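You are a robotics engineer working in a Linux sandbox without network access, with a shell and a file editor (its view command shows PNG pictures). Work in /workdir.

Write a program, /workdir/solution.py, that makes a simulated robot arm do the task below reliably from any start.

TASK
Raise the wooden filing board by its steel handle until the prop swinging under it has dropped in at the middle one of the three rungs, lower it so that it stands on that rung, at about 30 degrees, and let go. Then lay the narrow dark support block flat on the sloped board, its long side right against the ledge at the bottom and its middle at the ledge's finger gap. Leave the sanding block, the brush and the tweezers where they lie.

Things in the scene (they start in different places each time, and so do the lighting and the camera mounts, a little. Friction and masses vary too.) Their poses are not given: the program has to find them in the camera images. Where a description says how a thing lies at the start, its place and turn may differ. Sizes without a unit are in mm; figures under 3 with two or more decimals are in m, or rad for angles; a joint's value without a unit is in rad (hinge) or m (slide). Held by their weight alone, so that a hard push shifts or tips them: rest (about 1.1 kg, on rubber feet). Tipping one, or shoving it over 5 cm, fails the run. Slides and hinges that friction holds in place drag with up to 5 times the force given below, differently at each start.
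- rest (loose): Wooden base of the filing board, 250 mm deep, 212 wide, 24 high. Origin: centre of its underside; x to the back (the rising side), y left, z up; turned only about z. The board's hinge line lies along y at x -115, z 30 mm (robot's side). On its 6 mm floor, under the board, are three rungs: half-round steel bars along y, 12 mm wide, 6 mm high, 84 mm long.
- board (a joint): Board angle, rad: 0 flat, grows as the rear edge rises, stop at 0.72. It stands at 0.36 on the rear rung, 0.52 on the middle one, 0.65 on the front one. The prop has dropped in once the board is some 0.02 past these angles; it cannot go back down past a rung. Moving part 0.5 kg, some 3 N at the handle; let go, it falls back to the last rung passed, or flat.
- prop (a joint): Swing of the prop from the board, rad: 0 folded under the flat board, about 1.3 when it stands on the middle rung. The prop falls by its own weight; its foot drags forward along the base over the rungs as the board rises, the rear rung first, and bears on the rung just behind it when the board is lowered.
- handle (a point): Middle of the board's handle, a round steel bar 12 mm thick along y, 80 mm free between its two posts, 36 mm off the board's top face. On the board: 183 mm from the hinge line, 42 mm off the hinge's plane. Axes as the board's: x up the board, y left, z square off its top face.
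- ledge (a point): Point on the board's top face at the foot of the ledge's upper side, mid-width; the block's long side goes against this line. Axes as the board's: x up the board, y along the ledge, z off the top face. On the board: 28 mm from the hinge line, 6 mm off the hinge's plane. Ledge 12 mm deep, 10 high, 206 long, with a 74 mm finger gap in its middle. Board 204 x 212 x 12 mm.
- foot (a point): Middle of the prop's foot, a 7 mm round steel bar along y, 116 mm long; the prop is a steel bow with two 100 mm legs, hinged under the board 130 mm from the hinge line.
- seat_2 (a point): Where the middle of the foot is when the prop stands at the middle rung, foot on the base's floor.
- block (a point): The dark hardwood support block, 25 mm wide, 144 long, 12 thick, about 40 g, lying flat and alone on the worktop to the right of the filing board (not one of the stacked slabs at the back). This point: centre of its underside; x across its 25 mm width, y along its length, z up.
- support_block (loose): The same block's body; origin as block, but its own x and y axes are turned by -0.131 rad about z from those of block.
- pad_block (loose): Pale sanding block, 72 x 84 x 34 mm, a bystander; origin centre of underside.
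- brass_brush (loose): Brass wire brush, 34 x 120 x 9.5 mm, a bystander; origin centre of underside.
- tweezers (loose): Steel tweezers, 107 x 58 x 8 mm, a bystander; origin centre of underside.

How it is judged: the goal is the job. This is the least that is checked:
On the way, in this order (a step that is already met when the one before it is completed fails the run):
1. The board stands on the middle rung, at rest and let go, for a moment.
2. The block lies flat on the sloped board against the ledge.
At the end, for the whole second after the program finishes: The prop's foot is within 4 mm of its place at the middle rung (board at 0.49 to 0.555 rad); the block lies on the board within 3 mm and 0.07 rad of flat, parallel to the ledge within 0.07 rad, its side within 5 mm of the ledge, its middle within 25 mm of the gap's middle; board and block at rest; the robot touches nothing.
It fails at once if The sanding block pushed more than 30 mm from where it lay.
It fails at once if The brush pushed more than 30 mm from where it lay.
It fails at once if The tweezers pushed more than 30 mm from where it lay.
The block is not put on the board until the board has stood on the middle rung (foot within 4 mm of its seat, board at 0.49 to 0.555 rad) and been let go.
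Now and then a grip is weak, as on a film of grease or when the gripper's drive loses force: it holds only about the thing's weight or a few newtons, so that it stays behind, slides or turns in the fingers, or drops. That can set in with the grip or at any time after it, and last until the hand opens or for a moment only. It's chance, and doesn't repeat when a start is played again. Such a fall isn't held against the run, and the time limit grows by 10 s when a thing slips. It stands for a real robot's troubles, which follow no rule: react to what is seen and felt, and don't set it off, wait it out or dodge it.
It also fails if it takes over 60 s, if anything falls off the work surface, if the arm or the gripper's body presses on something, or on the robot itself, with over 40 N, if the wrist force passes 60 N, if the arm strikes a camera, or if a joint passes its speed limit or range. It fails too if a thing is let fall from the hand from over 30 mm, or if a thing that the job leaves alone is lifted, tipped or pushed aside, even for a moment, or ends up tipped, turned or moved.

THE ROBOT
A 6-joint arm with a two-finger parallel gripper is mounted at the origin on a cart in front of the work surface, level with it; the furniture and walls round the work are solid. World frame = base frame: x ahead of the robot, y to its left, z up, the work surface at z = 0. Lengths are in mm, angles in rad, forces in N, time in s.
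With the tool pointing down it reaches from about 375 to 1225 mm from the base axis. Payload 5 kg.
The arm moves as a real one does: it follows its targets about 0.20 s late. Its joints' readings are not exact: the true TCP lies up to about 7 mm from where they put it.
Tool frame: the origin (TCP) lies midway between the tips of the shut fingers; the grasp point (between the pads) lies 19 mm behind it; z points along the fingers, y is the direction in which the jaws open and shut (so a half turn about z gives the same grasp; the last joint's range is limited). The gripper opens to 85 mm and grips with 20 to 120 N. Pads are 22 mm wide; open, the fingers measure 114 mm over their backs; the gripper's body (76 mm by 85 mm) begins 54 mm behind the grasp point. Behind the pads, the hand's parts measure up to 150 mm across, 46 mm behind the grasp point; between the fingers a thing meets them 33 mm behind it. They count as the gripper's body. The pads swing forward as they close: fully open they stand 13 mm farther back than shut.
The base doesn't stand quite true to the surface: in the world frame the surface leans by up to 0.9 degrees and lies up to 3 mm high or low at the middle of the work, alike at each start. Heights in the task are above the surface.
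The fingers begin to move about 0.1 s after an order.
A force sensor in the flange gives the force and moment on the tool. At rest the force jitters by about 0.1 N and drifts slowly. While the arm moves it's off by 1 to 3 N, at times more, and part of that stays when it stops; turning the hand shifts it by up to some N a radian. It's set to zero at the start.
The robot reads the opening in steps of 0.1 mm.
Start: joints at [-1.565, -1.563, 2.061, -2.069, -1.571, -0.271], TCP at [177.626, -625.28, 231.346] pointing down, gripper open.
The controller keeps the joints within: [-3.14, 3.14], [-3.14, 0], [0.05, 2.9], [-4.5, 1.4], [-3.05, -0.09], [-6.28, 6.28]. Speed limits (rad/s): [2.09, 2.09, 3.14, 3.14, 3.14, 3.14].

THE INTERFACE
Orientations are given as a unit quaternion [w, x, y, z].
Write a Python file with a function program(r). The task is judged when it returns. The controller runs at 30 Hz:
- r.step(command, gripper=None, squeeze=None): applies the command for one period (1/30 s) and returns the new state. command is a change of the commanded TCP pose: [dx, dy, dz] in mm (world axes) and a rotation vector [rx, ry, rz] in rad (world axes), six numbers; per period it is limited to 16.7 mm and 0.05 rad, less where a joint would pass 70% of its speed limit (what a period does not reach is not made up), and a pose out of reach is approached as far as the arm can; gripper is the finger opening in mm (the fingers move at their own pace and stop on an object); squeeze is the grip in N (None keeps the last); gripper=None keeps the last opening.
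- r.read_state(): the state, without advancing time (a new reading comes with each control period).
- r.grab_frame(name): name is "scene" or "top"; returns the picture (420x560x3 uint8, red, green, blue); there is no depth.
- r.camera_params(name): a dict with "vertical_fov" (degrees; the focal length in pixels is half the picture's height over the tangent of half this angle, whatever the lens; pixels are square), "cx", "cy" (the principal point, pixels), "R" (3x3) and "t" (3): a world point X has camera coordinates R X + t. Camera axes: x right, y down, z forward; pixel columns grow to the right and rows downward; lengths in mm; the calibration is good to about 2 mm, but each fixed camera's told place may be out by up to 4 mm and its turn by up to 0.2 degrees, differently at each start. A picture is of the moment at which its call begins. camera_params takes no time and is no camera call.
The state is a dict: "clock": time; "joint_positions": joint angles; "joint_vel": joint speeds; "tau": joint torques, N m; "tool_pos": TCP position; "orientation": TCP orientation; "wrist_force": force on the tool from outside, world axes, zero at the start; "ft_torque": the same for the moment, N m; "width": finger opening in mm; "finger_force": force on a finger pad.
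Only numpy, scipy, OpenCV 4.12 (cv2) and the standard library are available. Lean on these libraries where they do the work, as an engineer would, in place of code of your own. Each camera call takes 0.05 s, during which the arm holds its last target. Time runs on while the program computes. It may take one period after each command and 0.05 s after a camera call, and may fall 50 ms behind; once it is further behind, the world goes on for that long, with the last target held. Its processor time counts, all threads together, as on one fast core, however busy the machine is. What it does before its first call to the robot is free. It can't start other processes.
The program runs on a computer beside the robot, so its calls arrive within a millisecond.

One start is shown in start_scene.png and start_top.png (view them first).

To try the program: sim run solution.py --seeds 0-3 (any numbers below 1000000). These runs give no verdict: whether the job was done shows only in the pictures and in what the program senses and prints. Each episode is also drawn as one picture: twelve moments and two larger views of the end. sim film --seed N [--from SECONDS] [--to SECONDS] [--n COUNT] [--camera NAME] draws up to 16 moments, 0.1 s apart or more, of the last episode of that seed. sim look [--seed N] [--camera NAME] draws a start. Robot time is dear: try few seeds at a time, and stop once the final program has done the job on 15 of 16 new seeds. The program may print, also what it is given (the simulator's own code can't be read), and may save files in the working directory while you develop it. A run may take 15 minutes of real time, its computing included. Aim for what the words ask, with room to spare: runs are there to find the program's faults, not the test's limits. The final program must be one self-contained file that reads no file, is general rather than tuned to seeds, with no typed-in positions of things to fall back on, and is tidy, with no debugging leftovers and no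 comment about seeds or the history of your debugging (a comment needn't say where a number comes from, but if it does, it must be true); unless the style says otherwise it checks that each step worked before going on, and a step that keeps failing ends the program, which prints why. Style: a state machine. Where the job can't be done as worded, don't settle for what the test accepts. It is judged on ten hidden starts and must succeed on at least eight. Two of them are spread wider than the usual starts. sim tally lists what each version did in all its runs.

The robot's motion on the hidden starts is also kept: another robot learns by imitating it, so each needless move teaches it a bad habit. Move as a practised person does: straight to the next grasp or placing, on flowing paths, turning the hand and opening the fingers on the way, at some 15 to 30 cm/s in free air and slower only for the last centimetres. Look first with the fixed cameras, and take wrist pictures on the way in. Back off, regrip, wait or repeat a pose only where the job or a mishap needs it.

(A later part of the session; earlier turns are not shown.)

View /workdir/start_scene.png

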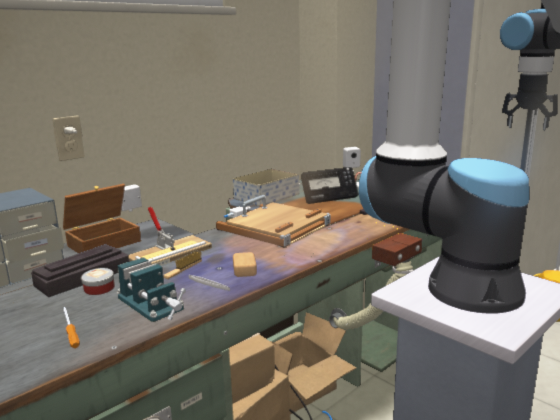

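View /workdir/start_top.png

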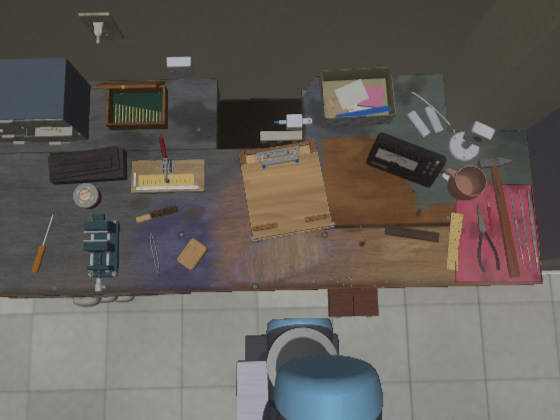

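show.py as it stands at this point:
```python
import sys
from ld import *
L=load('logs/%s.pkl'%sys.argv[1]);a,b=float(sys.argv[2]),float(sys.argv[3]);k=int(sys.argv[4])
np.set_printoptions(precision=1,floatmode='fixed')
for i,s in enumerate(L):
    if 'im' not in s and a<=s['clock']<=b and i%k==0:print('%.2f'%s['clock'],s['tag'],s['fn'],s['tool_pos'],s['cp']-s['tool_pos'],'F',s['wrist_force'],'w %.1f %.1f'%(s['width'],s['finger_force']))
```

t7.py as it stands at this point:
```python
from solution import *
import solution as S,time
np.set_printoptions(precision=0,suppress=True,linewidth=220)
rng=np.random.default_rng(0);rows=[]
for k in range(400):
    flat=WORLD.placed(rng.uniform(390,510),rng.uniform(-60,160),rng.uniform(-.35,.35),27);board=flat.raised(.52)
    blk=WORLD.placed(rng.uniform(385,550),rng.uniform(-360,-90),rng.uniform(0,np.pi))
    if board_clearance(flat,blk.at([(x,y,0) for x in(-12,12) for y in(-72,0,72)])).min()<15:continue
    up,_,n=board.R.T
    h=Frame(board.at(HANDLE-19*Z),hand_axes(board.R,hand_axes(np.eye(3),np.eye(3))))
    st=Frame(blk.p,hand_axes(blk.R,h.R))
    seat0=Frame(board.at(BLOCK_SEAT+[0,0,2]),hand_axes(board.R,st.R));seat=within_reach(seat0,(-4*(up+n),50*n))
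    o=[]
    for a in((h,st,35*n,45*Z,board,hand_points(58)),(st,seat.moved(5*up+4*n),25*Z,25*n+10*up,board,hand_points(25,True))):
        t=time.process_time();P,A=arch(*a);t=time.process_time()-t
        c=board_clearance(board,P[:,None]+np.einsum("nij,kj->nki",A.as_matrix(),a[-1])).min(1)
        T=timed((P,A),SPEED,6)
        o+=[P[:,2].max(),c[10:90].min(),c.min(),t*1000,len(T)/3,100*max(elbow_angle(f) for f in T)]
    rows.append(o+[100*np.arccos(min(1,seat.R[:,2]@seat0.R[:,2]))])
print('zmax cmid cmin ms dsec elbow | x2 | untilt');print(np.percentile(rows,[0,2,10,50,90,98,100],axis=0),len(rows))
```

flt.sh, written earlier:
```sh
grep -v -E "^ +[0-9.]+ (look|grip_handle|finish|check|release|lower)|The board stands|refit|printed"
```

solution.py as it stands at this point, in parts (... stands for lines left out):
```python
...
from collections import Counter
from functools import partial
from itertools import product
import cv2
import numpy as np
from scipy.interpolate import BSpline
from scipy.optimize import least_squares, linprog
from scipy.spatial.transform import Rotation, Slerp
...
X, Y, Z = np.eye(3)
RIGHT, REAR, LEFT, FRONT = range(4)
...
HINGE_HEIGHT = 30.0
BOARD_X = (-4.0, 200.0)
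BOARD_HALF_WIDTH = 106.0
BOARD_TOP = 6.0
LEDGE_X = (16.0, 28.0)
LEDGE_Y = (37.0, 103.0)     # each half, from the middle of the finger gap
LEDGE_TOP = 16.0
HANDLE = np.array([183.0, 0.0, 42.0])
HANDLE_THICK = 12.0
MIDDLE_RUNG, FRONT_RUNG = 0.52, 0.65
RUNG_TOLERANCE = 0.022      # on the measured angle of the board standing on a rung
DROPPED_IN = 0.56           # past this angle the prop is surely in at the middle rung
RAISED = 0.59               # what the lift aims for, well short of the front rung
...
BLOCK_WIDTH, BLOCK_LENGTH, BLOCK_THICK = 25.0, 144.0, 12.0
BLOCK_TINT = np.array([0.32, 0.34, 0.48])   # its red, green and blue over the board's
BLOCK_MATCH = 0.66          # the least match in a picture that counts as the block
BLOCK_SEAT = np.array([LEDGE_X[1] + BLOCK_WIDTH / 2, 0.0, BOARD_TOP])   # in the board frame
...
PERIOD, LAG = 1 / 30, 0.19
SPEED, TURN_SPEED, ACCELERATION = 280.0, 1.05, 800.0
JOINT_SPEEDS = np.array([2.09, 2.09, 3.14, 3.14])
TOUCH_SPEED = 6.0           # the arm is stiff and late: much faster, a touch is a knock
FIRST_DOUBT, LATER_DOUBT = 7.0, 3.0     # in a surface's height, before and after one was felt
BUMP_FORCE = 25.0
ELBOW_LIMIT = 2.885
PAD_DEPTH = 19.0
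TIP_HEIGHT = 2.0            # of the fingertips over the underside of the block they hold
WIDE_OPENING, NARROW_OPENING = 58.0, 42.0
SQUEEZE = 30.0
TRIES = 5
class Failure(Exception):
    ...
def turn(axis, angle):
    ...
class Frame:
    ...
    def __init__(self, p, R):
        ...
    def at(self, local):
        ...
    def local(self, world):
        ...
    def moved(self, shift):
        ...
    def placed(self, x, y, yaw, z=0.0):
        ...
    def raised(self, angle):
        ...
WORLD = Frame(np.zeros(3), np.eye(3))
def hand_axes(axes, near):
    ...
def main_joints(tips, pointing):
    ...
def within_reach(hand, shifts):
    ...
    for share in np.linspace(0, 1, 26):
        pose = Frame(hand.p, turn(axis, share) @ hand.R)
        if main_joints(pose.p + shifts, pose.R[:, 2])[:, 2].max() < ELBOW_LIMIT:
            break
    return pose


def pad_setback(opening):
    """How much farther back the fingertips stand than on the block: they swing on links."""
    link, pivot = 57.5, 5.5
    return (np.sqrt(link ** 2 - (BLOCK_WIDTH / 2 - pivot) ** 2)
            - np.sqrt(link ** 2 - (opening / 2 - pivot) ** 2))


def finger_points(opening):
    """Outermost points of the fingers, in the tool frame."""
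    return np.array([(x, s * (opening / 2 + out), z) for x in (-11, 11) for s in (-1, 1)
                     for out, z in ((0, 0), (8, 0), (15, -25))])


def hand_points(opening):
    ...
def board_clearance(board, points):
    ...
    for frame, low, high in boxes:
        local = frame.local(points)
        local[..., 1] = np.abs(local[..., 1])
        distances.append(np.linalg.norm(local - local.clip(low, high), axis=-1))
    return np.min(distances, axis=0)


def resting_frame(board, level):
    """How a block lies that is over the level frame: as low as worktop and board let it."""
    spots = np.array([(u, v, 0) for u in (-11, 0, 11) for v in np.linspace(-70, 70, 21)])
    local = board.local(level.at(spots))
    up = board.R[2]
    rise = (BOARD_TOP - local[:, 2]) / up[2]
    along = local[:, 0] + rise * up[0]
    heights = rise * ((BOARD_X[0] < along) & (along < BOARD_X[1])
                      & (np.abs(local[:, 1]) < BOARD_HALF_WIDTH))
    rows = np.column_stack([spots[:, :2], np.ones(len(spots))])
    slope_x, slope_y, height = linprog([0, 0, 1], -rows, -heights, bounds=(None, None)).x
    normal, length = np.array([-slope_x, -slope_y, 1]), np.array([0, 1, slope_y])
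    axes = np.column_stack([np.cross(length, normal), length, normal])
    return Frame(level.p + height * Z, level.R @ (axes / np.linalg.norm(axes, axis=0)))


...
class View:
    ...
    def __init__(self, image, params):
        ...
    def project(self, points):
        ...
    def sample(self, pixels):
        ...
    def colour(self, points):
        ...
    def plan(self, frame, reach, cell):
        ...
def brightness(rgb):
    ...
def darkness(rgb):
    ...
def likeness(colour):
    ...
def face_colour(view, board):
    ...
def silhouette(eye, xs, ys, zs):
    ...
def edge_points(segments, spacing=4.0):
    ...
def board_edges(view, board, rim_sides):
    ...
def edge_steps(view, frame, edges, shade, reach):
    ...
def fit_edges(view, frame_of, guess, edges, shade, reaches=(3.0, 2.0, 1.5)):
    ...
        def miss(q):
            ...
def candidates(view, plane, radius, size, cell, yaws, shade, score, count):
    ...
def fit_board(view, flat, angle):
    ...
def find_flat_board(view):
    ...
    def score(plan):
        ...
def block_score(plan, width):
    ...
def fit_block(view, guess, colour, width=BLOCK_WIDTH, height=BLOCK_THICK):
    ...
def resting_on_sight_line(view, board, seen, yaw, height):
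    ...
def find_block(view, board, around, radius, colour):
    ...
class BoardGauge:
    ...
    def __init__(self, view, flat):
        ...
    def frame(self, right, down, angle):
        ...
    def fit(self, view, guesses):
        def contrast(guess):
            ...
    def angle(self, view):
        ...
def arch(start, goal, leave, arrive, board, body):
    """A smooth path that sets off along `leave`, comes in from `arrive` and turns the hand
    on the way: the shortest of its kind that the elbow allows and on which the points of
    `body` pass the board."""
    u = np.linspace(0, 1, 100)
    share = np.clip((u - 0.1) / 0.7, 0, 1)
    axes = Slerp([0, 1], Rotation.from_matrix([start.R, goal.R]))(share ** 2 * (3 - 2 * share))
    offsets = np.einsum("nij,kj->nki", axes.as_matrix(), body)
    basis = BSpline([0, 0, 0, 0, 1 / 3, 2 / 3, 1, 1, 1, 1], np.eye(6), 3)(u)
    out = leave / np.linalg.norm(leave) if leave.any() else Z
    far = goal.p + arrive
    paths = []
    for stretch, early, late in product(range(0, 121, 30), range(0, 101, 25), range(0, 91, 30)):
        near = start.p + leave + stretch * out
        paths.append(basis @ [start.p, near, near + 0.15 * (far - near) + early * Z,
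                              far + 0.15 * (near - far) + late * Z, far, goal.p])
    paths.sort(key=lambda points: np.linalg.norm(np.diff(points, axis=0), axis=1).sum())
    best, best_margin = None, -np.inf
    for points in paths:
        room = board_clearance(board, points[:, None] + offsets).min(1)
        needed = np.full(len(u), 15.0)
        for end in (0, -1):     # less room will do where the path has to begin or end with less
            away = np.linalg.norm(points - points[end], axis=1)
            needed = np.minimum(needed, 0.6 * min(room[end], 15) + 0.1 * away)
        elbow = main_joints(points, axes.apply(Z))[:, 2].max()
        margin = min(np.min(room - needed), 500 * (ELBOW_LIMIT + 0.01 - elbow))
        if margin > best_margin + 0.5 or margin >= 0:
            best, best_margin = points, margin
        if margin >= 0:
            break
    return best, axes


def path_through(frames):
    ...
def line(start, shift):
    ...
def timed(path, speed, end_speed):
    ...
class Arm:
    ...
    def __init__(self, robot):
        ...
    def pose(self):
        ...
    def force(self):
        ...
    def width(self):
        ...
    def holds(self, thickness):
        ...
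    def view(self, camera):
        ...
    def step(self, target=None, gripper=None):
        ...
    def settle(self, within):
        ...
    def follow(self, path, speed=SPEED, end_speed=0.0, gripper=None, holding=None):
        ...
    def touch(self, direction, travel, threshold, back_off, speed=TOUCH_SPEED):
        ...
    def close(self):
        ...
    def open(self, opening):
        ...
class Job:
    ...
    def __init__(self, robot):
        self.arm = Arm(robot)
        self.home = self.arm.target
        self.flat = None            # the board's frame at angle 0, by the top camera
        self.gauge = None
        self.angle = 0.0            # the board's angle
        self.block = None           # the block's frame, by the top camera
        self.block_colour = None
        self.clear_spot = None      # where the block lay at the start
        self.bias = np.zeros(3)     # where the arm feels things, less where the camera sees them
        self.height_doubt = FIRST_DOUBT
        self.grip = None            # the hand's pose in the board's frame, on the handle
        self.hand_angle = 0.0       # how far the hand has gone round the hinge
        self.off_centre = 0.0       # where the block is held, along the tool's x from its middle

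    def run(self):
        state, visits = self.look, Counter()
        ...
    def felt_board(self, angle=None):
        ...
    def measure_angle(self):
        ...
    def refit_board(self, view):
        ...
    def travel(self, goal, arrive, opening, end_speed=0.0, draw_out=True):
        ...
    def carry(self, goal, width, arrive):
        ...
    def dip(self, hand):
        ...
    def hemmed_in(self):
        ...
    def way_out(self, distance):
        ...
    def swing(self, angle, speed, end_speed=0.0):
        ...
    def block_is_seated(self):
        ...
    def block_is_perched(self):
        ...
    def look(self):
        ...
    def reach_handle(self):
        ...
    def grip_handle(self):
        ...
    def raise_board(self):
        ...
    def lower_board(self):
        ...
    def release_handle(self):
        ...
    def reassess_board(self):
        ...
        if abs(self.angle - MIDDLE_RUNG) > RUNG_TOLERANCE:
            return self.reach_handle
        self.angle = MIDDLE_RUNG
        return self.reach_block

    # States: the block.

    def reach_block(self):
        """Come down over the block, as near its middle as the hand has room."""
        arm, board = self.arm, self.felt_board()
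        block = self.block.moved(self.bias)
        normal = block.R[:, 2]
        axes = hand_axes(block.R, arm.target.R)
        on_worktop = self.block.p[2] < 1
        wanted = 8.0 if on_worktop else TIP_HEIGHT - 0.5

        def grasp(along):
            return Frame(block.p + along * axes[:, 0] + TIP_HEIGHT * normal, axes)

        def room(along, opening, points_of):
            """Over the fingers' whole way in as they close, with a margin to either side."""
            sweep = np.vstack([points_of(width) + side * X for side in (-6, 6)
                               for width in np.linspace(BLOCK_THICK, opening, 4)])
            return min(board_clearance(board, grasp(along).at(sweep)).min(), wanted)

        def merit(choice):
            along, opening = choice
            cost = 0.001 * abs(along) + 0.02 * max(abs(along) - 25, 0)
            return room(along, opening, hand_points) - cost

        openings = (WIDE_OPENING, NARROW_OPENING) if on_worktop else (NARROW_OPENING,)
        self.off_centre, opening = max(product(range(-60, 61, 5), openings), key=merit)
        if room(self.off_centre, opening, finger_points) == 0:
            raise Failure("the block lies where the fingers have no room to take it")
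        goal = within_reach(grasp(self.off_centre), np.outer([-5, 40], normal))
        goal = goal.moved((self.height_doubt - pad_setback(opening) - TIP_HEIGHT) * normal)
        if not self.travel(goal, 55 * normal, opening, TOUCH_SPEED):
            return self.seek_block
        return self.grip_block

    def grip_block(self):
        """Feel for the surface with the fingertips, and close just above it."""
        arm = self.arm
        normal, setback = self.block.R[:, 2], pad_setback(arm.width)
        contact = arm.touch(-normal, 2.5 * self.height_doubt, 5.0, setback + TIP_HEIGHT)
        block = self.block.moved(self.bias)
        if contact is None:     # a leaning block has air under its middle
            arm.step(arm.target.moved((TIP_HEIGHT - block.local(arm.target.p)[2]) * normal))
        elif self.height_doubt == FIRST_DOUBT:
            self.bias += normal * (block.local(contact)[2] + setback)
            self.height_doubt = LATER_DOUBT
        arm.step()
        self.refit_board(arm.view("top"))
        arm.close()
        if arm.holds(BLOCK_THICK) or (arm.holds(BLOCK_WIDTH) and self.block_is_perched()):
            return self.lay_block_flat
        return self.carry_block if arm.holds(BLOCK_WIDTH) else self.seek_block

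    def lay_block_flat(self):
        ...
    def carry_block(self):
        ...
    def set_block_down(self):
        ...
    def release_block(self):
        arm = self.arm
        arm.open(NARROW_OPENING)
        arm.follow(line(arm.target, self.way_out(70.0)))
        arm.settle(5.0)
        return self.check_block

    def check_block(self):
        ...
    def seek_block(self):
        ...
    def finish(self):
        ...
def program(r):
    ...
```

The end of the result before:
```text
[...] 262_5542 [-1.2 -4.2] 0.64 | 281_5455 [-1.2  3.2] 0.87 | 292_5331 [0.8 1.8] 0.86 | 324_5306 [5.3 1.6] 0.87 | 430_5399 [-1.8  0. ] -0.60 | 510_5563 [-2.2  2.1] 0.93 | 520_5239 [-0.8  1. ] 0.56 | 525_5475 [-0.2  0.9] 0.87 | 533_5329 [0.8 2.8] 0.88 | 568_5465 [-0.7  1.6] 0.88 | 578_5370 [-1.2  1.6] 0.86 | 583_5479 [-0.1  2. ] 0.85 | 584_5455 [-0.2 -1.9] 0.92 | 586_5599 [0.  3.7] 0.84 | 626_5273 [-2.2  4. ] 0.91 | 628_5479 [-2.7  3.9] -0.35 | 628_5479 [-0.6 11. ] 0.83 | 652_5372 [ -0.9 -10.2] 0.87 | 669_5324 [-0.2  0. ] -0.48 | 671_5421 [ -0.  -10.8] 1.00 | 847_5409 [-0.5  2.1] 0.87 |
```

```bash
cd /workdir; sed -i 's/self.way_out(70.0)/self.way_out(85.0)/' solution.py; sim run solution.py --seeds 200-207 | grep -v "printed"; sim run solution.py --seeds 208-215 | grep -v printed; python3 - <<'E'
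import cv2,numpy as np,glob
T=[]
for s in range(200,216):
    im=cv2.imread(sorted(glob.glob('pics/film_*_%d.png'%s))[-1]);t=np.hstack([cv2.resize(im[825:985,205:385],None,fx=1.4,fy=1.4),cv2.resize(im[825:985,800:980],None,fx=1.4,fy=1.4)]);cv2.putText(t,str(s),(3,15),0,.5,(255,255,255));T.append(t)
cv2.imwrite('v.png',np.vstack([np.hstack(T[i:i+4]) for i in range(0,16,4)]))
E
```

View /workdir/v.png

```text
seed 200: ran (24.59 s, 0.44 s of it while the program computed)
  peaks (forces smoothed over 0.04 s; joint_speed as a share of its limit): {'wrist_N': 23.33, 'joint_speed': 0.46}
    The block is neither in the hand nor in its place: looking again.
    The board stands on the middle rung and the block lies against the ledge.
seed 201: ran (18.57 s, 0.08 s of it while the program computed)
  peaks (forces smoothed over 0.04 s; joint_speed as a share of its limit): {'wrist_N': 19.88, 'joint_speed': 0.44}
    The board stands on the middle rung and the block lies against the ledge.
seed 202: ran (17.27 s, 0.08 s of it while the program computed)
  peaks (forces smoothed over 0.04 s; joint_speed as a share of its limit): {'wrist_N': 25.04, 'joint_speed': 0.44}
    The board stands on the middle rung and the block lies against the ledge.
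seed 203: ran (17.34 s, 0.09 s of it while the program computed)
  peaks (forces smoothed over 0.04 s; joint_speed as a share of its limit): {'wrist_N': 25.24, 'joint_speed': 0.45}
    The board stands on the middle rung and the block lies against the ledge.
seed 204: ran (18.13 s, 0.08 s of it while the program computed)
  peaks (forces smoothed over 0.04 s; joint_speed as a share of its limit): {'wrist_N': 18.79, 'joint_speed': 0.44}
    The board stands on the middle rung and the block lies against the ledge.
seed 205: ran (18.33 s, 0.08 s of it while the program computed)
  peaks (forces smoothed over 0.04 s; joint_speed as a share of its limit): {'wrist_N': 25.56, 'joint_speed': 0.45}
    The board stands on the middle rung and the block lies against the ledge.
seed 206: ran (18.39 s, 0.07 s of it while the program computed)
  peaks (forces smoothed over 0.04 s; joint_speed as a share of its limit): {'wrist_N': 16.91, 'joint_speed': 0.43}
    The board stands on the middle rung and the block lies against the ledge.
seed 207: ran (17.95 s, 0.17 s of it while the program computed)
  peaks (forces smoothed over 0.04 s; joint_speed as a share of its limit): {'wrist_N': 22.57, 'joint_speed': 0.47}
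    The board stands on the middle rung and the block lies against the ledge.
seed 200 drawn, picture: /workdir/pics/film_73_200.png
seed 201 drawn, picture: /workdir/pics/film_73_201.png
seed 202 drawn, picture: /workdir/pics/film_73_202.png
seed 203 drawn, picture: /workdir/pics/film_73_203.png
seed 204 drawn, picture: /workdir/pics/film_73_204.png
seed 205 drawn, picture: /workdir/pics/film_73_205.png
seed 206 drawn, picture: /workdir/pics/film_73_206.png
seed 207 drawn, picture: /workdir/pics/film_73_207.png
8 run
seed 208: ran (17.94 s, 0.09 s of it while the program computed)
  peaks (forces smoothed over 0.04 s; joint_speed as a share of its limit): {'wrist_N': 19.56, 'joint_speed': 0.42}
    The board stands on the middle rung and the block lies against the ledge.
seed 209: ran (17.77 s, 0.09 s of it while the program computed)
  peaks (forces smoothed over 0.04 s; joint_speed as a share of its limit): {'wrist_N': 27.04, 'joint_speed': 0.46}
    The board stands on the middle rung and the block lies against the ledge.
seed 210: ran (17.77 s, 0.09 s of it while the program computed)
  peaks (forces smoothed over 0.04 s; joint_speed as a share of its limit): {'wrist_N': 18.97, 'joint_speed': 0.47}
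    The board stands on the middle rung and the block lies against the ledge.
seed 211: ran (18.74 s, 0.09 s of it while the program computed)
  peaks (forces smoothed over 0.04 s; joint_speed as a share of its limit): {'wrist_N': 22.68, 'joint_speed': 0.46}
    The board stands on the middle rung and the block lies against the ledge.
seed 212: ran (18.09 s, 0.07 s of it while the program computed)
  peaks (forces smoothed over 0.04 s; joint_speed as a share of its limit): {'wrist_N': 18.27, 'joint_speed': 0.44}
    The board stands on the middle rung and the block lies against the ledge.
seed 213: ran (17.9 s, 0.08 s of it while the program computed)
  peaks (forces smoothed over 0.04 s; joint_speed as a share of its limit): {'wrist_N': 21.63, 'joint_speed': 0.44}
    The board stands on the middle rung and the block lies against the ledge.
seed 214: ran (17.67 s, 0.08 s of it while the program computed)
  peaks (forces smoothed over 0.04 s; joint_speed as a share of its limit): {'wrist_N': 18.91, 'joint_speed': 0.46}
    The board stands on the middle rung and the block lies against the ledge.
seed 215: ran (18.8 s, 0.08 s of it while the program computed)
  peaks (forces smoothed over 0.04 s; joint_speed as a share of its limit): {'wrist_N': 21.06, 'joint_speed': 0.45}
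    The board stands on the middle rung and the block lies against the ledge.
seed 208 drawn, picture: /workdir/pics/film_81_208.png
seed 209 drawn, picture: /workdir/pics/film_81_209.png
seed 210 drawn, picture: /workdir/pics/film_81_210.png
seed 211 drawn, picture: /workdir/pics/film_81_211.png
seed 212 drawn, picture: /workdir/pics/film_81_212.png
seed 213 drawn, picture: /workdir/pics/film_81_213.png
seed 214 drawn, picture: /workdir/pics/film_81_214.png
seed 215 drawn, picture: /workdir/pics/film_81_215.png
8 run
```

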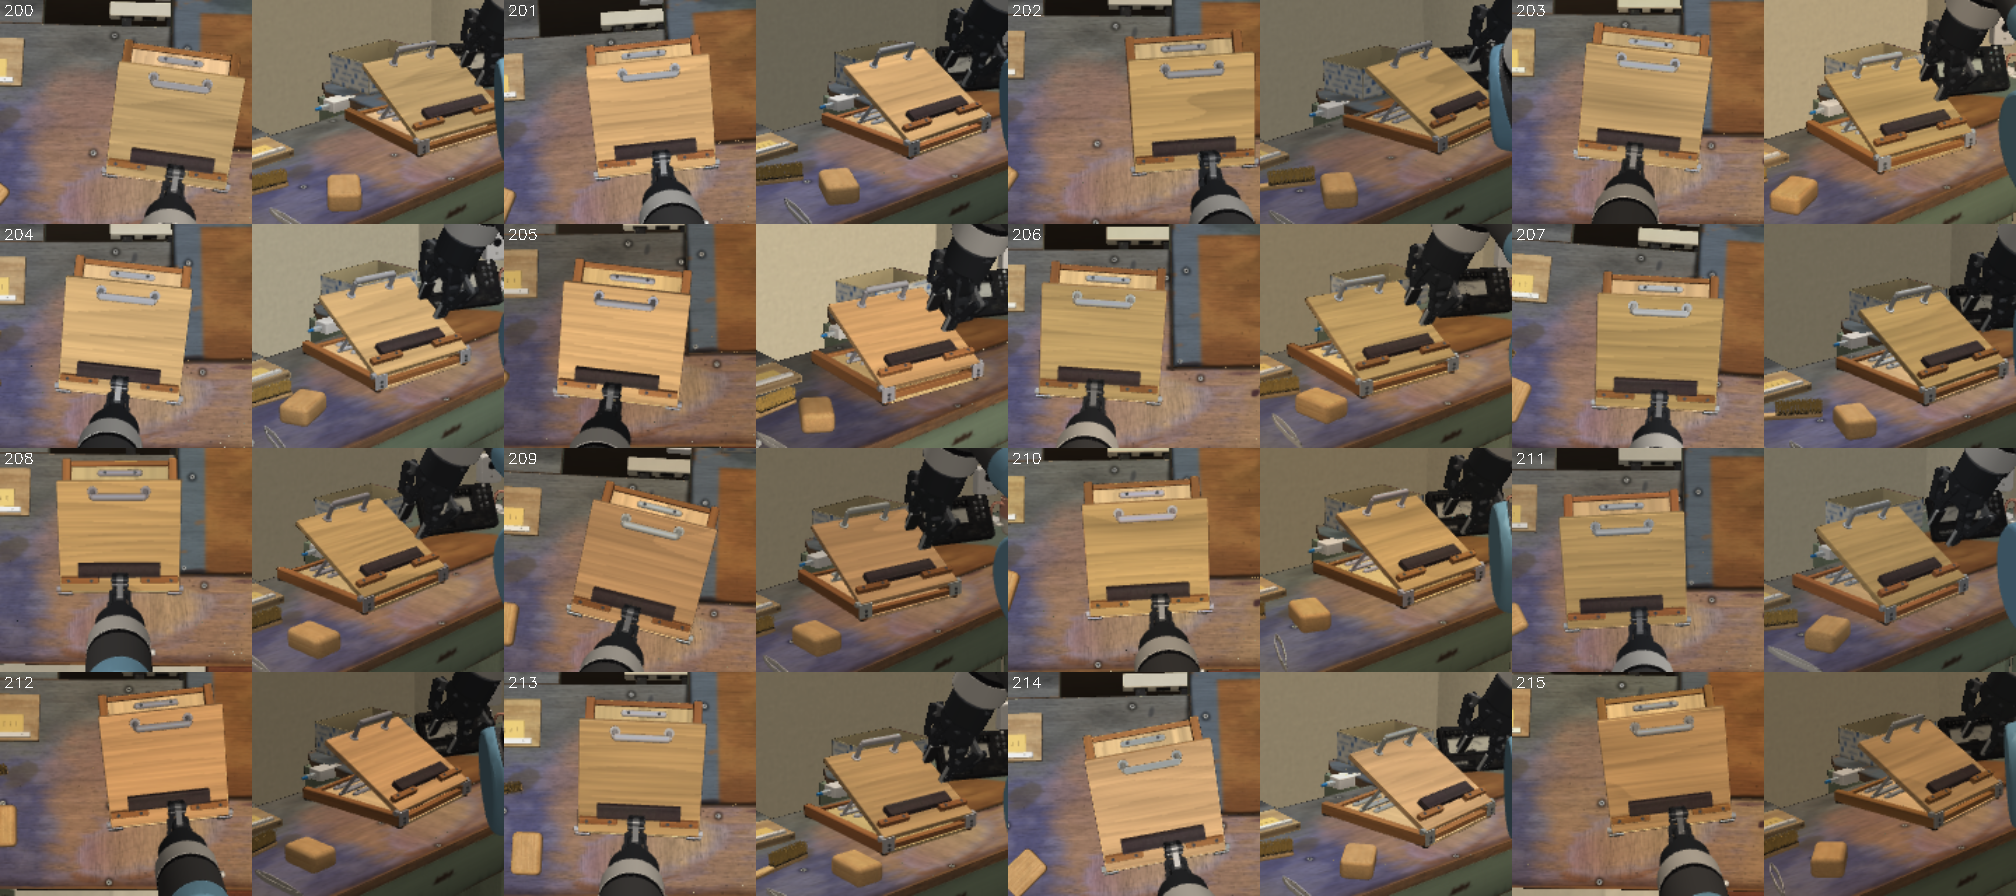

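```bash
cd /workdir; sim film --seed 200 --from 11.5 --to 16 --n 12 --camera top; sim tally | tail -8; python3 - <<'E'
import re,ast
s=open('solution.py').read()
names={n.name for n in ast.walk(ast.parse(s)) if isinstance(n,(ast.FunctionDef,ast.ClassDef))}|set(re.findall(r'\b[A-Z_]{3,}\b',s))
print([n for n in names if len(re.findall(r'\b%s\b'%n,s))<2],len(s.splitlines()));print(re.findall(r'.*(?:seed|open\(["\']|pickle).*',s))
E
```

```text
picture: /workdir/pics/part_7_200.png
version 5, dev.py: 1 runs, on seeds 0; peak wrist force 23 N, highest fall 0 mm, largest shift of a thing to be left alone 0 mm
version 6, dev.py: 8 runs, on seeds 1,3,6,8-9,16,19; peak wrist force 36 N, highest fall 0 mm, largest shift of a thing to be left alone 0 mm
version 7, inj.py: 3 runs, on seeds 4-5,10; peak wrist force 31 N, highest fall 69 mm, largest shift of a thing to be left alone 0 mm
version 8, inj.py: 19 runs, on seeds 2,7,11-15,17-18; peak wrist force 79 N, highest fall 65 mm, largest shift of a thing to be left alone 0 mm
version 9, near.py: 1 runs, on seeds 6; peak wrist force 26 N, highest fall 0 mm, largest shift of a thing to be left alone 0 mm
version 10, solution.py: 8 runs, on seeds 100-107; peak wrist force 32 N, highest fall 0 mm, largest shift of a thing to be left alone 0 mm
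version 11, dev.py: 3 runs, on seeds 102,106-107; peak wrist force 32 N, highest fall 0 mm, largest shift of a thing to be left alone 0 mm
version 12, solution.py as it stands: 16 runs, on seeds 200-215; peak wrist force 27 N, highest fall 0 mm, largest shift of a thing to be left alone 0 mm
['TCP', 'program', 'WARP_INVERSE_MAP', 'TM_CCOEFF_NORMED'] 935
[]
```

View /workdir/pics/part_7_200.png

View /workdir/pics/film_73_200.png

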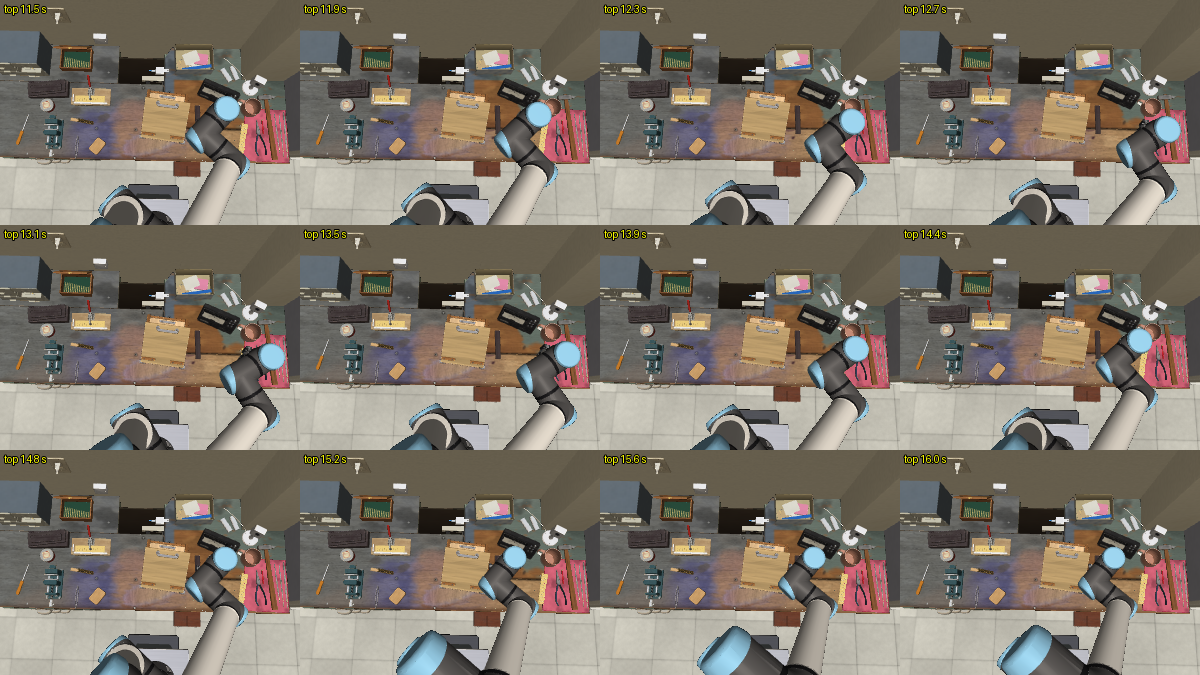

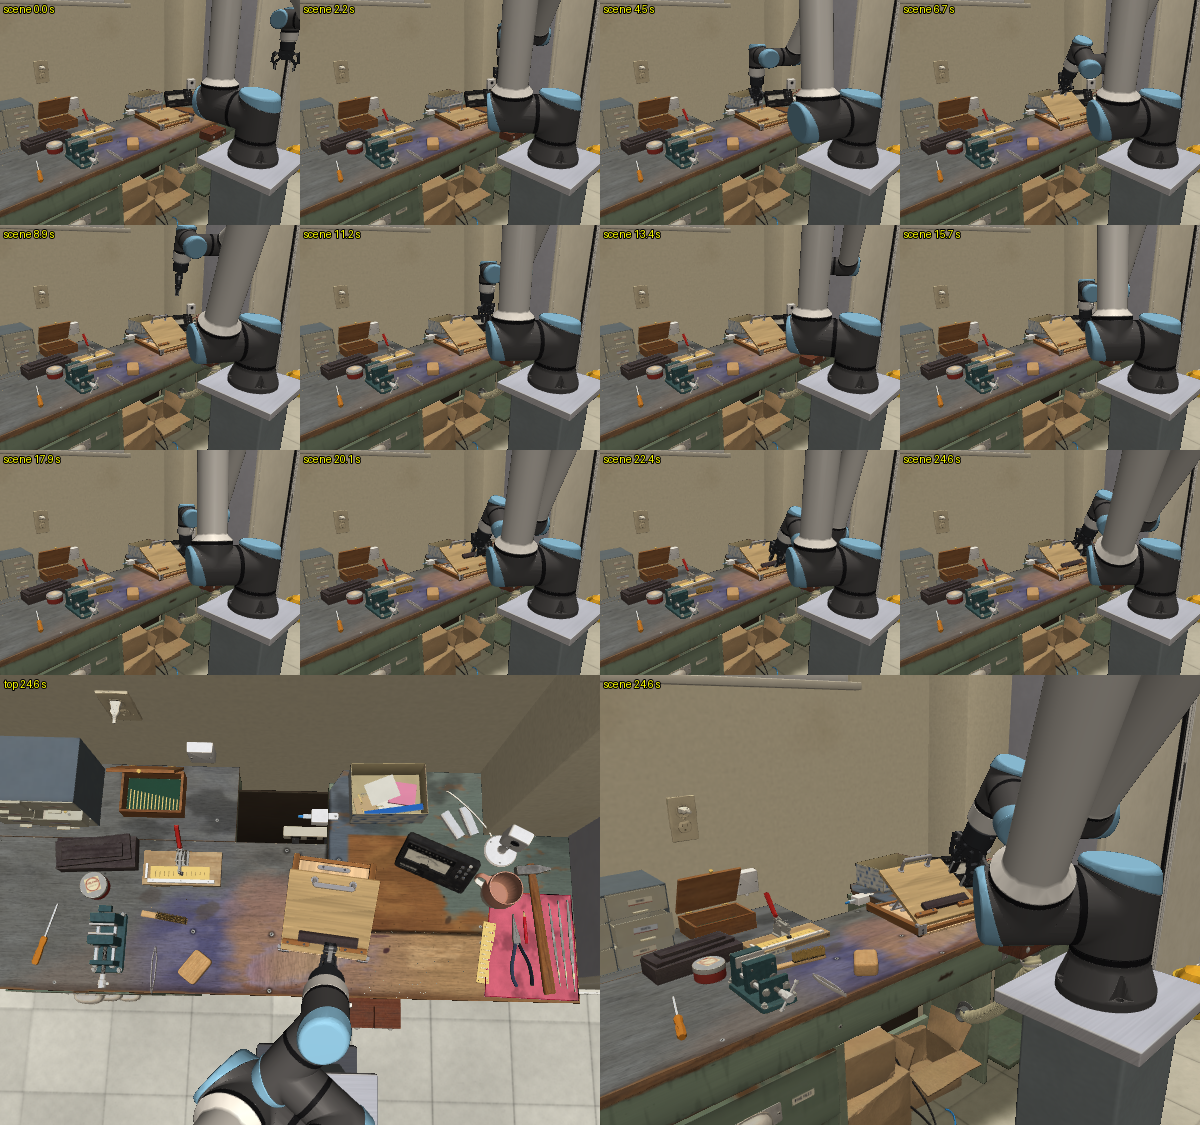

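```bash
cd /workdir; sim run dev.py --seeds 200 | sh flt.sh; f=$(ls -t logs | head -1); python3 show.py ${f%.pkl} 7.5 11.6 3
```

```text
seed 200: ran (25.42 s, 0.47 s of it while the program computed)
  peaks (forces smoothed over 0.04 s; joint_speed as a share of its limit): {'wrist_N': 23.33, 'joint_speed': 0.46}
    log 202_5636
    0.18 reach_handle
    4.28 raise_board
         measure_angle 0.5888983637100175
         touch after 2.7 at [574.961 -47.992 140.161] bias [-3.841  0.487  0.   ]
         measure_angle 0.5310475483734636
    7.22 reach_block
    10.33 seek_block
    The block is neither in the hand nor in its place: looking again.
         seat err [  50.72  -167.293  -92.799] skew -0.861
    13.03 reach_block
    15.13 grip_block
         touch after 10.8 at [ 536.816 -207.798   -8.359] bias [-3.841  0.487  0.   ]
    17.75 carry_block
    20.32 set_block_down
         touch after 3.8 at [468.798 -29.945  55.92 ] bias [-3.841  0.487 -3.777]
         touch after 5.7 at [463.564 -29.4    53.57 ] bias [-3.841  0.487 -3.777]
         seat err [-0.248 -5.505  0.   ] skew 0.006
         measure_angle 0.526367455478559
    DONE 23.4 bias [-3.841  0.487 -3.777]
seed 200 drawn, picture: /workdir/pics/film_82_200.png
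1 run
7.57 reach_block follow [571.7 -47.8 146.8] [-10.2   1.2  18.0] F [ 2.1  0.1 -1.7] w 55.2 0.0
7.67 reach_block follow [566.7 -47.3 155.6] [-17.0   1.7  30.7] F [ 1.6  0.5 -1.9] w 57.9 0.0
7.77 reach_block follow [558.4 -46.6 171.0] [-21.4   1.7  39.8] F [ 3.0 -2.3 -0.4] w 57.9 0.0
7.87 reach_block follow [547.6 -46.0 191.8] [-22.8   0.9  43.9] F [2.0 0.7 1.5] w 57.9 0.0
7.97 reach_block follow [536.0 -45.9 215.2] [-22.1  -1.1  45.7] F [1.9 1.3 0.3] w 57.9 0.0
8.07 reach_block follow [524.8 -46.8 239.6] [-18.0  -4.4  41.7] F [ 2.0 -1.4  1.4] w 57.9 0.0
8.17 reach_block follow [515.4 -49.4 262.3] [-11.5  -7.9  31.1] F [-0.4 -0.5  0.2] w 57.9 0.0
8.27 reach_block follow [509.1 -53.6 280.0] [ -5.1 -11.5  19.0] F [-2.8 -0.8  0.9] w 57.9 0.0
8.37 reach_block follow [506.0 -59.5 291.1] [ -0.5 -13.8   7.9] F [2.9 1.1 0.5] w 57.9 0.0
8.47 reach_block follow [505.5 -66.8 296.4] [  2.0 -15.0  -0.7] F [1.3 2.0 0.8] w 57.9 0.0
8.57 reach_block follow [506.5 -74.8 296.7] [  3.1 -15.8  -7.0] F [1.7 1.3 0.6] w 57.9 0.0
8.67 reach_block follow [508.1 -83.2 293.5] [  3.5 -16.4 -11.7] F [2.2 0.1 1.1] w 57.9 0.0
8.77 reach_block follow [510.0 -92.0 287.7] [  3.7 -16.8 -15.6] F [ 0.1  0.2 -1.0] w 57.9 0.0
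8.87 reach_block follow [ 512.1 -101.0  279.8] [  3.8 -17.3 -18.9] F [-1.5 -0.8 -0.6] w 57.9 0.0
8.97 reach_block follow [ 514.3 -110.2  270.0] [  3.9 -17.7 -22.2] F [ 1.4  1.4 -0.2] w 57.9 0.0
9.07 reach_block follow [ 516.5 -119.7  258.5] [  4.0 -18.2 -25.6] F [-0.4 -0.9 -0.1] w 57.9 0.0
9.17 reach_block follow [ 518.8 -129.5  245.2] [  4.1 -18.8 -29.4] F [1.6 0.2 1.4] w 57.9 0.0
9.27 reach_block follow [ 521.2 -139.6  230.0] [  4.2 -19.6 -34.2] F [ 1.4 -0.3  1.2] w 57.9 0.0
9.37 reach_block follow [ 523.8 -150.1  212.2] [  4.3 -20.5 -40.7] F [2.2 1.1 0.5] w 57.9 0.0
9.47 reach_block follow [ 526.5 -161.2  191.3] [  4.0 -19.7 -45.3] F [ 0.2  1.1 -0.2] w 57.9 0.0
9.57 reach_block follow [ 529.1 -172.1  167.6] [  3.4 -17.5 -47.8] F [ 0.8 -0.8 -0.4] w 57.9 0.0
9.67 reach_block follow [ 531.4 -182.0  142.3] [  2.7 -14.7 -49.3] F [ 1.1 -0.6 -1.0] w 57.9 0.0
9.77 reach_block follow [ 533.4 -190.4  116.1] [  2.0 -11.6 -50.2] F [-0.1 -2.4 -0.3] w 57.9 0.0
9.87 reach_block follow [ 534.9 -197.2   89.2] [  1.2  -8.3 -49.9] F [ 0.6 -0.1  0.4] w 57.9 0.0
9.97 reach_block follow [ 536.0 -202.2   62.4] [  0.5  -4.7 -43.1] F [ 0.6 -1.3 -2.4] w 57.9 0.0
10.07 reach_block follow [ 536.8 -205.6   39.0] [ -0.4  -1.0 -13.9] F [ 0.6 -0.3 -2.2] w 57.9 0.0
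10.17 reach_block follow [ 535.9 -205.8   27.7] [ 0.0  1.3 20.0] F [-0.3 -0.1 -3.3] w 57.9 0.0
10.27 reach_block follow [ 535.7 -205.2   35.4] [-0.7  4.8 39.5] F [-0.1 -2.2 -2.5] w 57.9 0.0
10.37 seek_block open [ 535.6 -203.1   55.0] [-1.5  6.5 38.0] F [-0.1  0.3 -0.9] w 57.9 0.0
10.47 seek_block settle [ 535.4 -200.0   76.5] [-1.3  3.4 16.5] F [0.3 0.4 2.1] w 54.5 0.0
10.57 seek_block settle [ 534.9 -198.1   87.4] [-0.8  1.4  5.6] F [-1.3  0.2  0.5] w 42.2 0.0
10.67 seek_block settle [ 534.5 -197.2   91.2] [-0.4  0.5  1.8] F [ 0.2  0.5 -0.1] w 42.0 0.0
10.90 seek_block follow [ 534.1 -196.7   92.9] [-0.9 -1.4  0.4] F [-0.3  0.6 -1.0] w 42.0 0.0
11.00 seek_block follow [ 533.7 -197.3   93.1] [-4.2 -7.2  1.6] F [ 0.7  1.1 -0.7] w 42.0 0.0
11.10 seek_block follow [ 531.7 -200.6   93.8] [ -6.0 -10.3   2.3] F [ 0.8  0.7 -0.1] w 42.0 0.0
11.20 seek_block follow [ 528.7 -206.0   95.0] [ -7.6 -13.0   2.8] F [0.1 0.8 0.1] w 42.0 0.0
11.30 seek_block follow [ 524.7 -212.7   96.5] [ -8.8 -15.1   3.3] F [1.3 1.2 0.2] w 42.0 0.0
11.40 seek_block follow [ 520.1 -220.7   98.2] [ -9.5 -16.1   3.5] F [-1.5  1.1  0.3] w 42.0 0.0
11.50 seek_block follow [ 515.2 -229.3  100.0] [ -9.9 -16.8   3.6] F [0.2 0.6 0.4] w 42.0 0.0
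11.60 seek_block follow [ 510.0 -238.2  102.0] [-10.2 -17.3   3.8] F [ 0.1  0.8 -0.8] w 42.0 0.0
```

```bash
cd /workdir; python3 - <<'E'
s=open('solution.py').read()
def R(a,b):
    global s
    assert s.count(a)==1,a
    s=s.replace(a,b)
def B(a,b,new):
    global s
    i=s.index(a);j=s.index(b,i);s=s[:i]+new+s[j:]
B("def pad_setback(","def finger_points",'''def tip_rise(opening, lean):
    """How far the lowest fingertip stands above the TCP of a hand that leans along its jaws.
    The pads swing back on their links as they open."""
    link, pivot, tip = 57.5, 5.5, 5.0
    setback = (np.sqrt(link ** 2 - (BLOCK_WIDTH / 2 - pivot) ** 2)
               - np.sqrt(link ** 2 - (opening / 2 - pivot) ** 2))
    return setback * np.cos(lean) - (opening / 2 + tip) * abs(np.sin(lean))


''')
R("def resting_frame(",'''def block_grasp(block, near, along, lean):
    """The hand's pose on the block, `along` the tool's x from its middle."""
    axes = hand_axes(block.R, near) @ turn(X, lean)
    height = TIP_HEIGHT - tip_rise(BLOCK_WIDTH, lean)
    return Frame(block.p + along * axes[:, 0] + height * block.R[:, 2], axes)


def choose_grasp(block, board, near, on_worktop):
    """(along, lean, opening) for the block: upright at its middle where the hand has room,
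    else leaning away from the board or nearer one end."""
    def room(choice, points_of):
        """Over the fingers' whole way in as they close, with a margin to either side."""
        along, lean, opening = choice
        sweep = np.vstack([points_of(width) + side * X for side in (-6, 6)
                           for width in np.linspace(BLOCK_THICK, opening, 4)])
        return board_clearance(board, block_grasp(block, near, along, lean).at(sweep)).min()

    def cost(choice):
        along, lean, opening = choice
        return (0.01 * abs(along) + 0.03 * max(abs(along) - 25, 0) * (5 if on_worktop else 1)
                + 3 * abs(lean) + 0.5 * (opening < openings[0]))

    wanted = 8.0 if on_worktop else TIP_HEIGHT - 0.5
    leans = np.linspace(-0.24, 0.24, 7) if on_worktop else (0.0,)
    openings = (WIDE_OPENING, NARROW_OPENING) if on_worktop else (NARROW_OPENING,)
    best, least = None, np.inf
    for choice in sorted(product(range(-60, 61, 5), leans, openings), key=cost):
        if cost(choice) >= least:
            break
        total = cost(choice) + 8.0 * max(1 - room(choice, hand_points) / wanted, 0)
        if total < least:
            best, least = choice, total
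    if room(best, finger_points) == 0:
        raise Failure("the block lies where the fingers have no room to take it")
    return best


def resting_frame(''')
B("    def reach_block(self):","        block = self.block.moved(self.bias)\n        if contact is None",'''    def reach_block(self):
        """Come down over the block, to just above the surface it lies on."""
        arm = self.arm
        block = self.block.moved(self.bias)
        normal = block.R[:, 2]
        self.off_centre, self.lean, opening = choose_grasp(block, self.felt_board(), arm.target.R,
                                                           on_worktop=self.block.p[2] < 1)
        goal = within_reach(block_grasp(block, arm.target.R, self.off_centre, self.lean),
                            np.outer([-5, 40], normal))
        tips = block.local(goal.p)[2] + tip_rise(opening, self.lean)
        goal = goal.moved((self.height_doubt - tips) * normal)
        if not self.travel(goal, -55 * goal.R[:, 2], opening, TOUCH_SPEED):
            return self.seek_block
        return self.grip_block

    def grip_block(self):
        """Feel for the surface with the fingertips, and close just above it."""
        arm = self.arm
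        normal, rise = self.block.R[:, 2], tip_rise(arm.width, self.lean)
        height = TIP_HEIGHT - tip_rise(BLOCK_WIDTH, self.lean)
        contact = arm.touch(-normal, 2.5 * self.height_doubt, 5.0, max(height + rise, 1.0))
''')
R("arm.target.moved((TIP_HEIGHT - block.local(arm.target.p)[2]) * normal)","arm.target.moved((height - block.local(arm.target.p)[2]) * normal)")
R("[2] + setback)","[2] + rise)")
R("from its middle\n\n    def run","from its middle\n        self.lean = 0.0             # of the hand as it takes the block\n\n    def run")
R("""    for stretch, early, late in product(range(0, 121, 30), range(0, 101, 25), range(0, 91, 30)):
        near = start.p + leave + stretch * out
""","""    for stretch, early, late, run_in in product(range(0, 121, 30), range(0, 101, 25),
                                                range(0, 91, 30), (1, 2)):
        near, far = start.p + leave + stretch * out, goal.p + run_in * arrive
""")
R("    far = goal.p + arrive\n","")
B("    paths.sort(key=","    return best, axes",'''    lengths = np.linalg.norm(np.diff(paths, axis=1), axis=2).sum(1)
    best, best_merit = None, -np.inf
    for index in np.argsort(lengths):
        points = paths[index]
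        room = board_clearance(board, points[:, None] + offsets).min(1)
        needed = np.full(len(u), 15.0)
        for end in (0, -1):     # less room will do where the path has to begin or end with less
            away = np.linalg.norm(points - points[end], axis=1)
            needed = np.minimum(needed, 0.6 * min(room[end], 15) + 0.1 * away)
        elbow = main_joints(points, axes.apply(Z))[:, 2].max()
        margin = min(np.min(room - needed), 500 * (ELBOW_LIMIT + 0.01 - elbow))
        if margin >= 0:
            return points, axes
        merit = margin - 0.03 * lengths[index]
        if merit > best_merit:
            best, best_merit = points, merit
''')
open('solution.py','w').write(s)
E
cat > t7.py <<'E'
from solution import *
import time
np.set_printoptions(precision=0,suppress=True,linewidth=220)
rng=np.random.default_rng(0);rows=[]
for k in range(500):
    flat=WORLD.placed(rng.uniform(400,500),rng.uniform(-70,140),rng.uniform(-.3,.3),27);board=flat.raised(.52)
    blk=WORLD.placed(rng.uniform(390,550),rng.uniform(-340,-100),rng.uniform(0,np.pi))
    if board_clearance(flat,blk.at([(x,y,0) for x in(-12,12) for y in(-72,0,72)])).min()<18 or flat.local(blk.p)[1]>-150:continue
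    up,_,n=board.R.T
    h=Frame(board.at(HANDLE-19*Z),hand_axes(board.R,hand_axes(np.eye(3),np.eye(3))))
    t=time.process_time();al,ln,op=choose_grasp(blk,board,h.R,True);tc=time.process_time()-t
    st=block_grasp(blk,h.R,al,ln)
    seat=within_reach(Frame(board.at(BLOCK_SEAT+[0,0,2]),hand_axes(board.R,st.R)),np.array([-4*(up+n),50*n]))
    o=[flat.local(blk.p)[1],abs(al),abs(ln)*100,op,tc*1000]
    body=np.vstack([hand_points(25),*product(np.linspace(-76,76,9)-al,(-12.5,12.5),[2])])
    for a in((h,st,35*n,-55*st.R[:,2],board,hand_points(op)),(st,seat.moved(5*up+4*n),-25*st.R[:,2],25*n+10*up,board,body)):
        t=time.process_time();P,A=arch(*a);t=time.process_time()-t
        c=board_clearance(board,P[:,None]+np.einsum("nij,kj->nki",A.as_matrix(),a[-1])).min(1)
        o+=[P[:,2].max(),c[15:].min() if a[0] is h else c[:90].min(),t*1000]
    rows.append(o)
rows=np.array(rows)
print('y along lean open ms | zmax cmin ms | x2');print(np.percentile(rows,[0,2,10,50,90,98,100],axis=0),len(rows));print(rows[np.argsort(-rows[:,0])[:22]])
E
python3 t7.py; sim run dev.py --seeds 200,107 | sh flt.sh
```

```text
y along lean open ms | zmax cmin ms | x2
[[-455.    0.    0.   42.    1.  159.    7.    9.   80.    9.   13.]
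 [-433.    0.    0.   58.    1.  160.   12.   13.   80.   13.   16.]
 [-379.    0.    0.   58.    2.  166.   15.   17.   80.   14.   18.]
 [-274.    0.    0.   58.    3.  167.   17.   23.   92.   15.   31.]
 [-194.    0.    0.   58.    4.  176.   21.   30.  118.   18.  132.]
 [-164.    6.    8.   58.   23.  179.   23.   42.  147.   19.  371.]
 [-150.   35.   24.   58.  275.  190.   24.  500.  192.   22.  656.]] 395
[[-150.    0.    0.   58.    3.  166.   17.   22.   81.   14.   24.]
 [-151.    0.    0.   58.    3.  166.   17.   21.   80.   14.   20.]
 [-153.    0.    0.   58.    3.  166.   16.   20.   81.   14.   19.]
 [-156.   10.   24.   58.  127.  170.    9.   36.   94.   12.   51.]
 [-157.    0.    0.   58.    3.  167.   10.   20.   81.   14.   22.]
 [-159.    5.    8.   58.   23.  167.    7.   24.   82.   14.   30.]
 [-160.   15.    8.   58.   23.  169.   13.   29.   93.   14.   36.]
 [-161.   10.    8.   58.   28.  169.    9.   30.   82.   11.   28.]
 [-164.    0.    0.   58.    3.  166.   16.   21.   80.   14.   19.]
 [-167.   35.   24.   42.  275.  179.    9.   34.  169.   11.  532.]
 [-170.   20.    8.   58.   19.  179.   13.   26.  140.   12.  267.]
 [-171.    0.    0.   58.    3.  166.   17.   16.   81.   14.   18.]
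 [-172.    0.    0.   58.    2.  167.   18.   24.   82.   14.   28.]
 [-173.    0.    0.   58.    4.  176.   13.   30.  102.   13.   99.]
 [-174.   25.    8.   58.   39.  177.   14.   27.  126.   13.  252.]
 [-174.    0.    0.   58.    1.  166.   17.   17.   80.   14.   17.]
 [-175.    0.    0.   58.    4.  166.   16.   22.   80.   14.   19.]
 [-176.   20.    8.   58.   25.  169.   13.   24.   82.   13.   24.]
 [-177.    0.    0.   58.    3.  176.   20.   26.  117.   15.  158.]
 [-177.    0.    0.   58.    4.  167.   18.   26.   82.   14.   33.]
 [-177.    0.    0.   58.    3.  176.   17.   27.   82.   14.   26.]
 [-178.    0.   24.   58.   76.  188.   11.   59.  177.   15.  619.]]
seed 200: ran (20.35 s, 0.47 s of it while the program computed)
  peaks (forces smoothed over 0.04 s; joint_speed as a share of its limit): {'wrist_N': 24.31, 'joint_speed': 0.46}
    log 202_5636
    0.19 reach_handle
    4.29 raise_board
         measure_angle 0.5889424033293039
         touch after 2.7 at [574.961 -47.992 140.161] bias [-3.841  0.487  0.   ]
         measure_angle 0.5312227964716012
    7.22 reach_block
    9.99 grip_block
         touch after 10.8 at [ 536.839 -207.766   -8.378] bias [-3.841  0.487  0.   ]
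    12.61 carry_block
    15.28 set_block_down
         touch after 3.8 at [467.362 -28.858  55.914] bias [-3.841  0.487 -3.795]
         touch after 5.6 at [462.206 -28.232  53.552] bias [-3.841  0.487 -3.795]
         seat err [-0.199 -5.412 -0.   ] skew 0.007
         measure_angle 0.5269441745697294
    DONE 18.3 bias [-3.841  0.487 -3.795]
seed 107: ran (18.49 s, 0.14 s of it while the program computed)
  peaks (forces smoothed over 0.04 s; joint_speed as a share of its limit): {'wrist_N': 24.49, 'joint_speed': 0.45}
    log 628_5479
    0.19 reach_handle
    4.26 raise_board
         measure_angle 0.587548154818768
         touch after 2.6 at [567.999 -46.703 140.274] bias [0. 0. 0.]
         measure_angle 0.5289427284683582
    7.16 reach_block
    9.38 grip_block
         touch after 10.6 at [ 553.357 -227.915    0.018] bias [0. 0. 0.]
    11.93 carry_block
    13.86 set_block_down
         touch after -1.9 at [458.415 -72.586  61.767] bias [ 0.     0.    -3.607]
         touch after 1.5 at [457.622 -71.701  60.205] bias [ 0.     0.    -3.607]
         touch after 3.3 at [454.485 -72.026  59.079] bias [ 0.     0.    -3.607]
         seat err [-0.07  1.63 -0.  ] skew 0.008
         measure_angle 0.5177978606620883
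    DONE 16.4 bias [ 0.     0.    -3.607]
seed 107 drawn, picture: /workdir/pics/film_84_107.png
seed 200 drawn, picture: /workdir/pics/film_84_200.png
2 run
```

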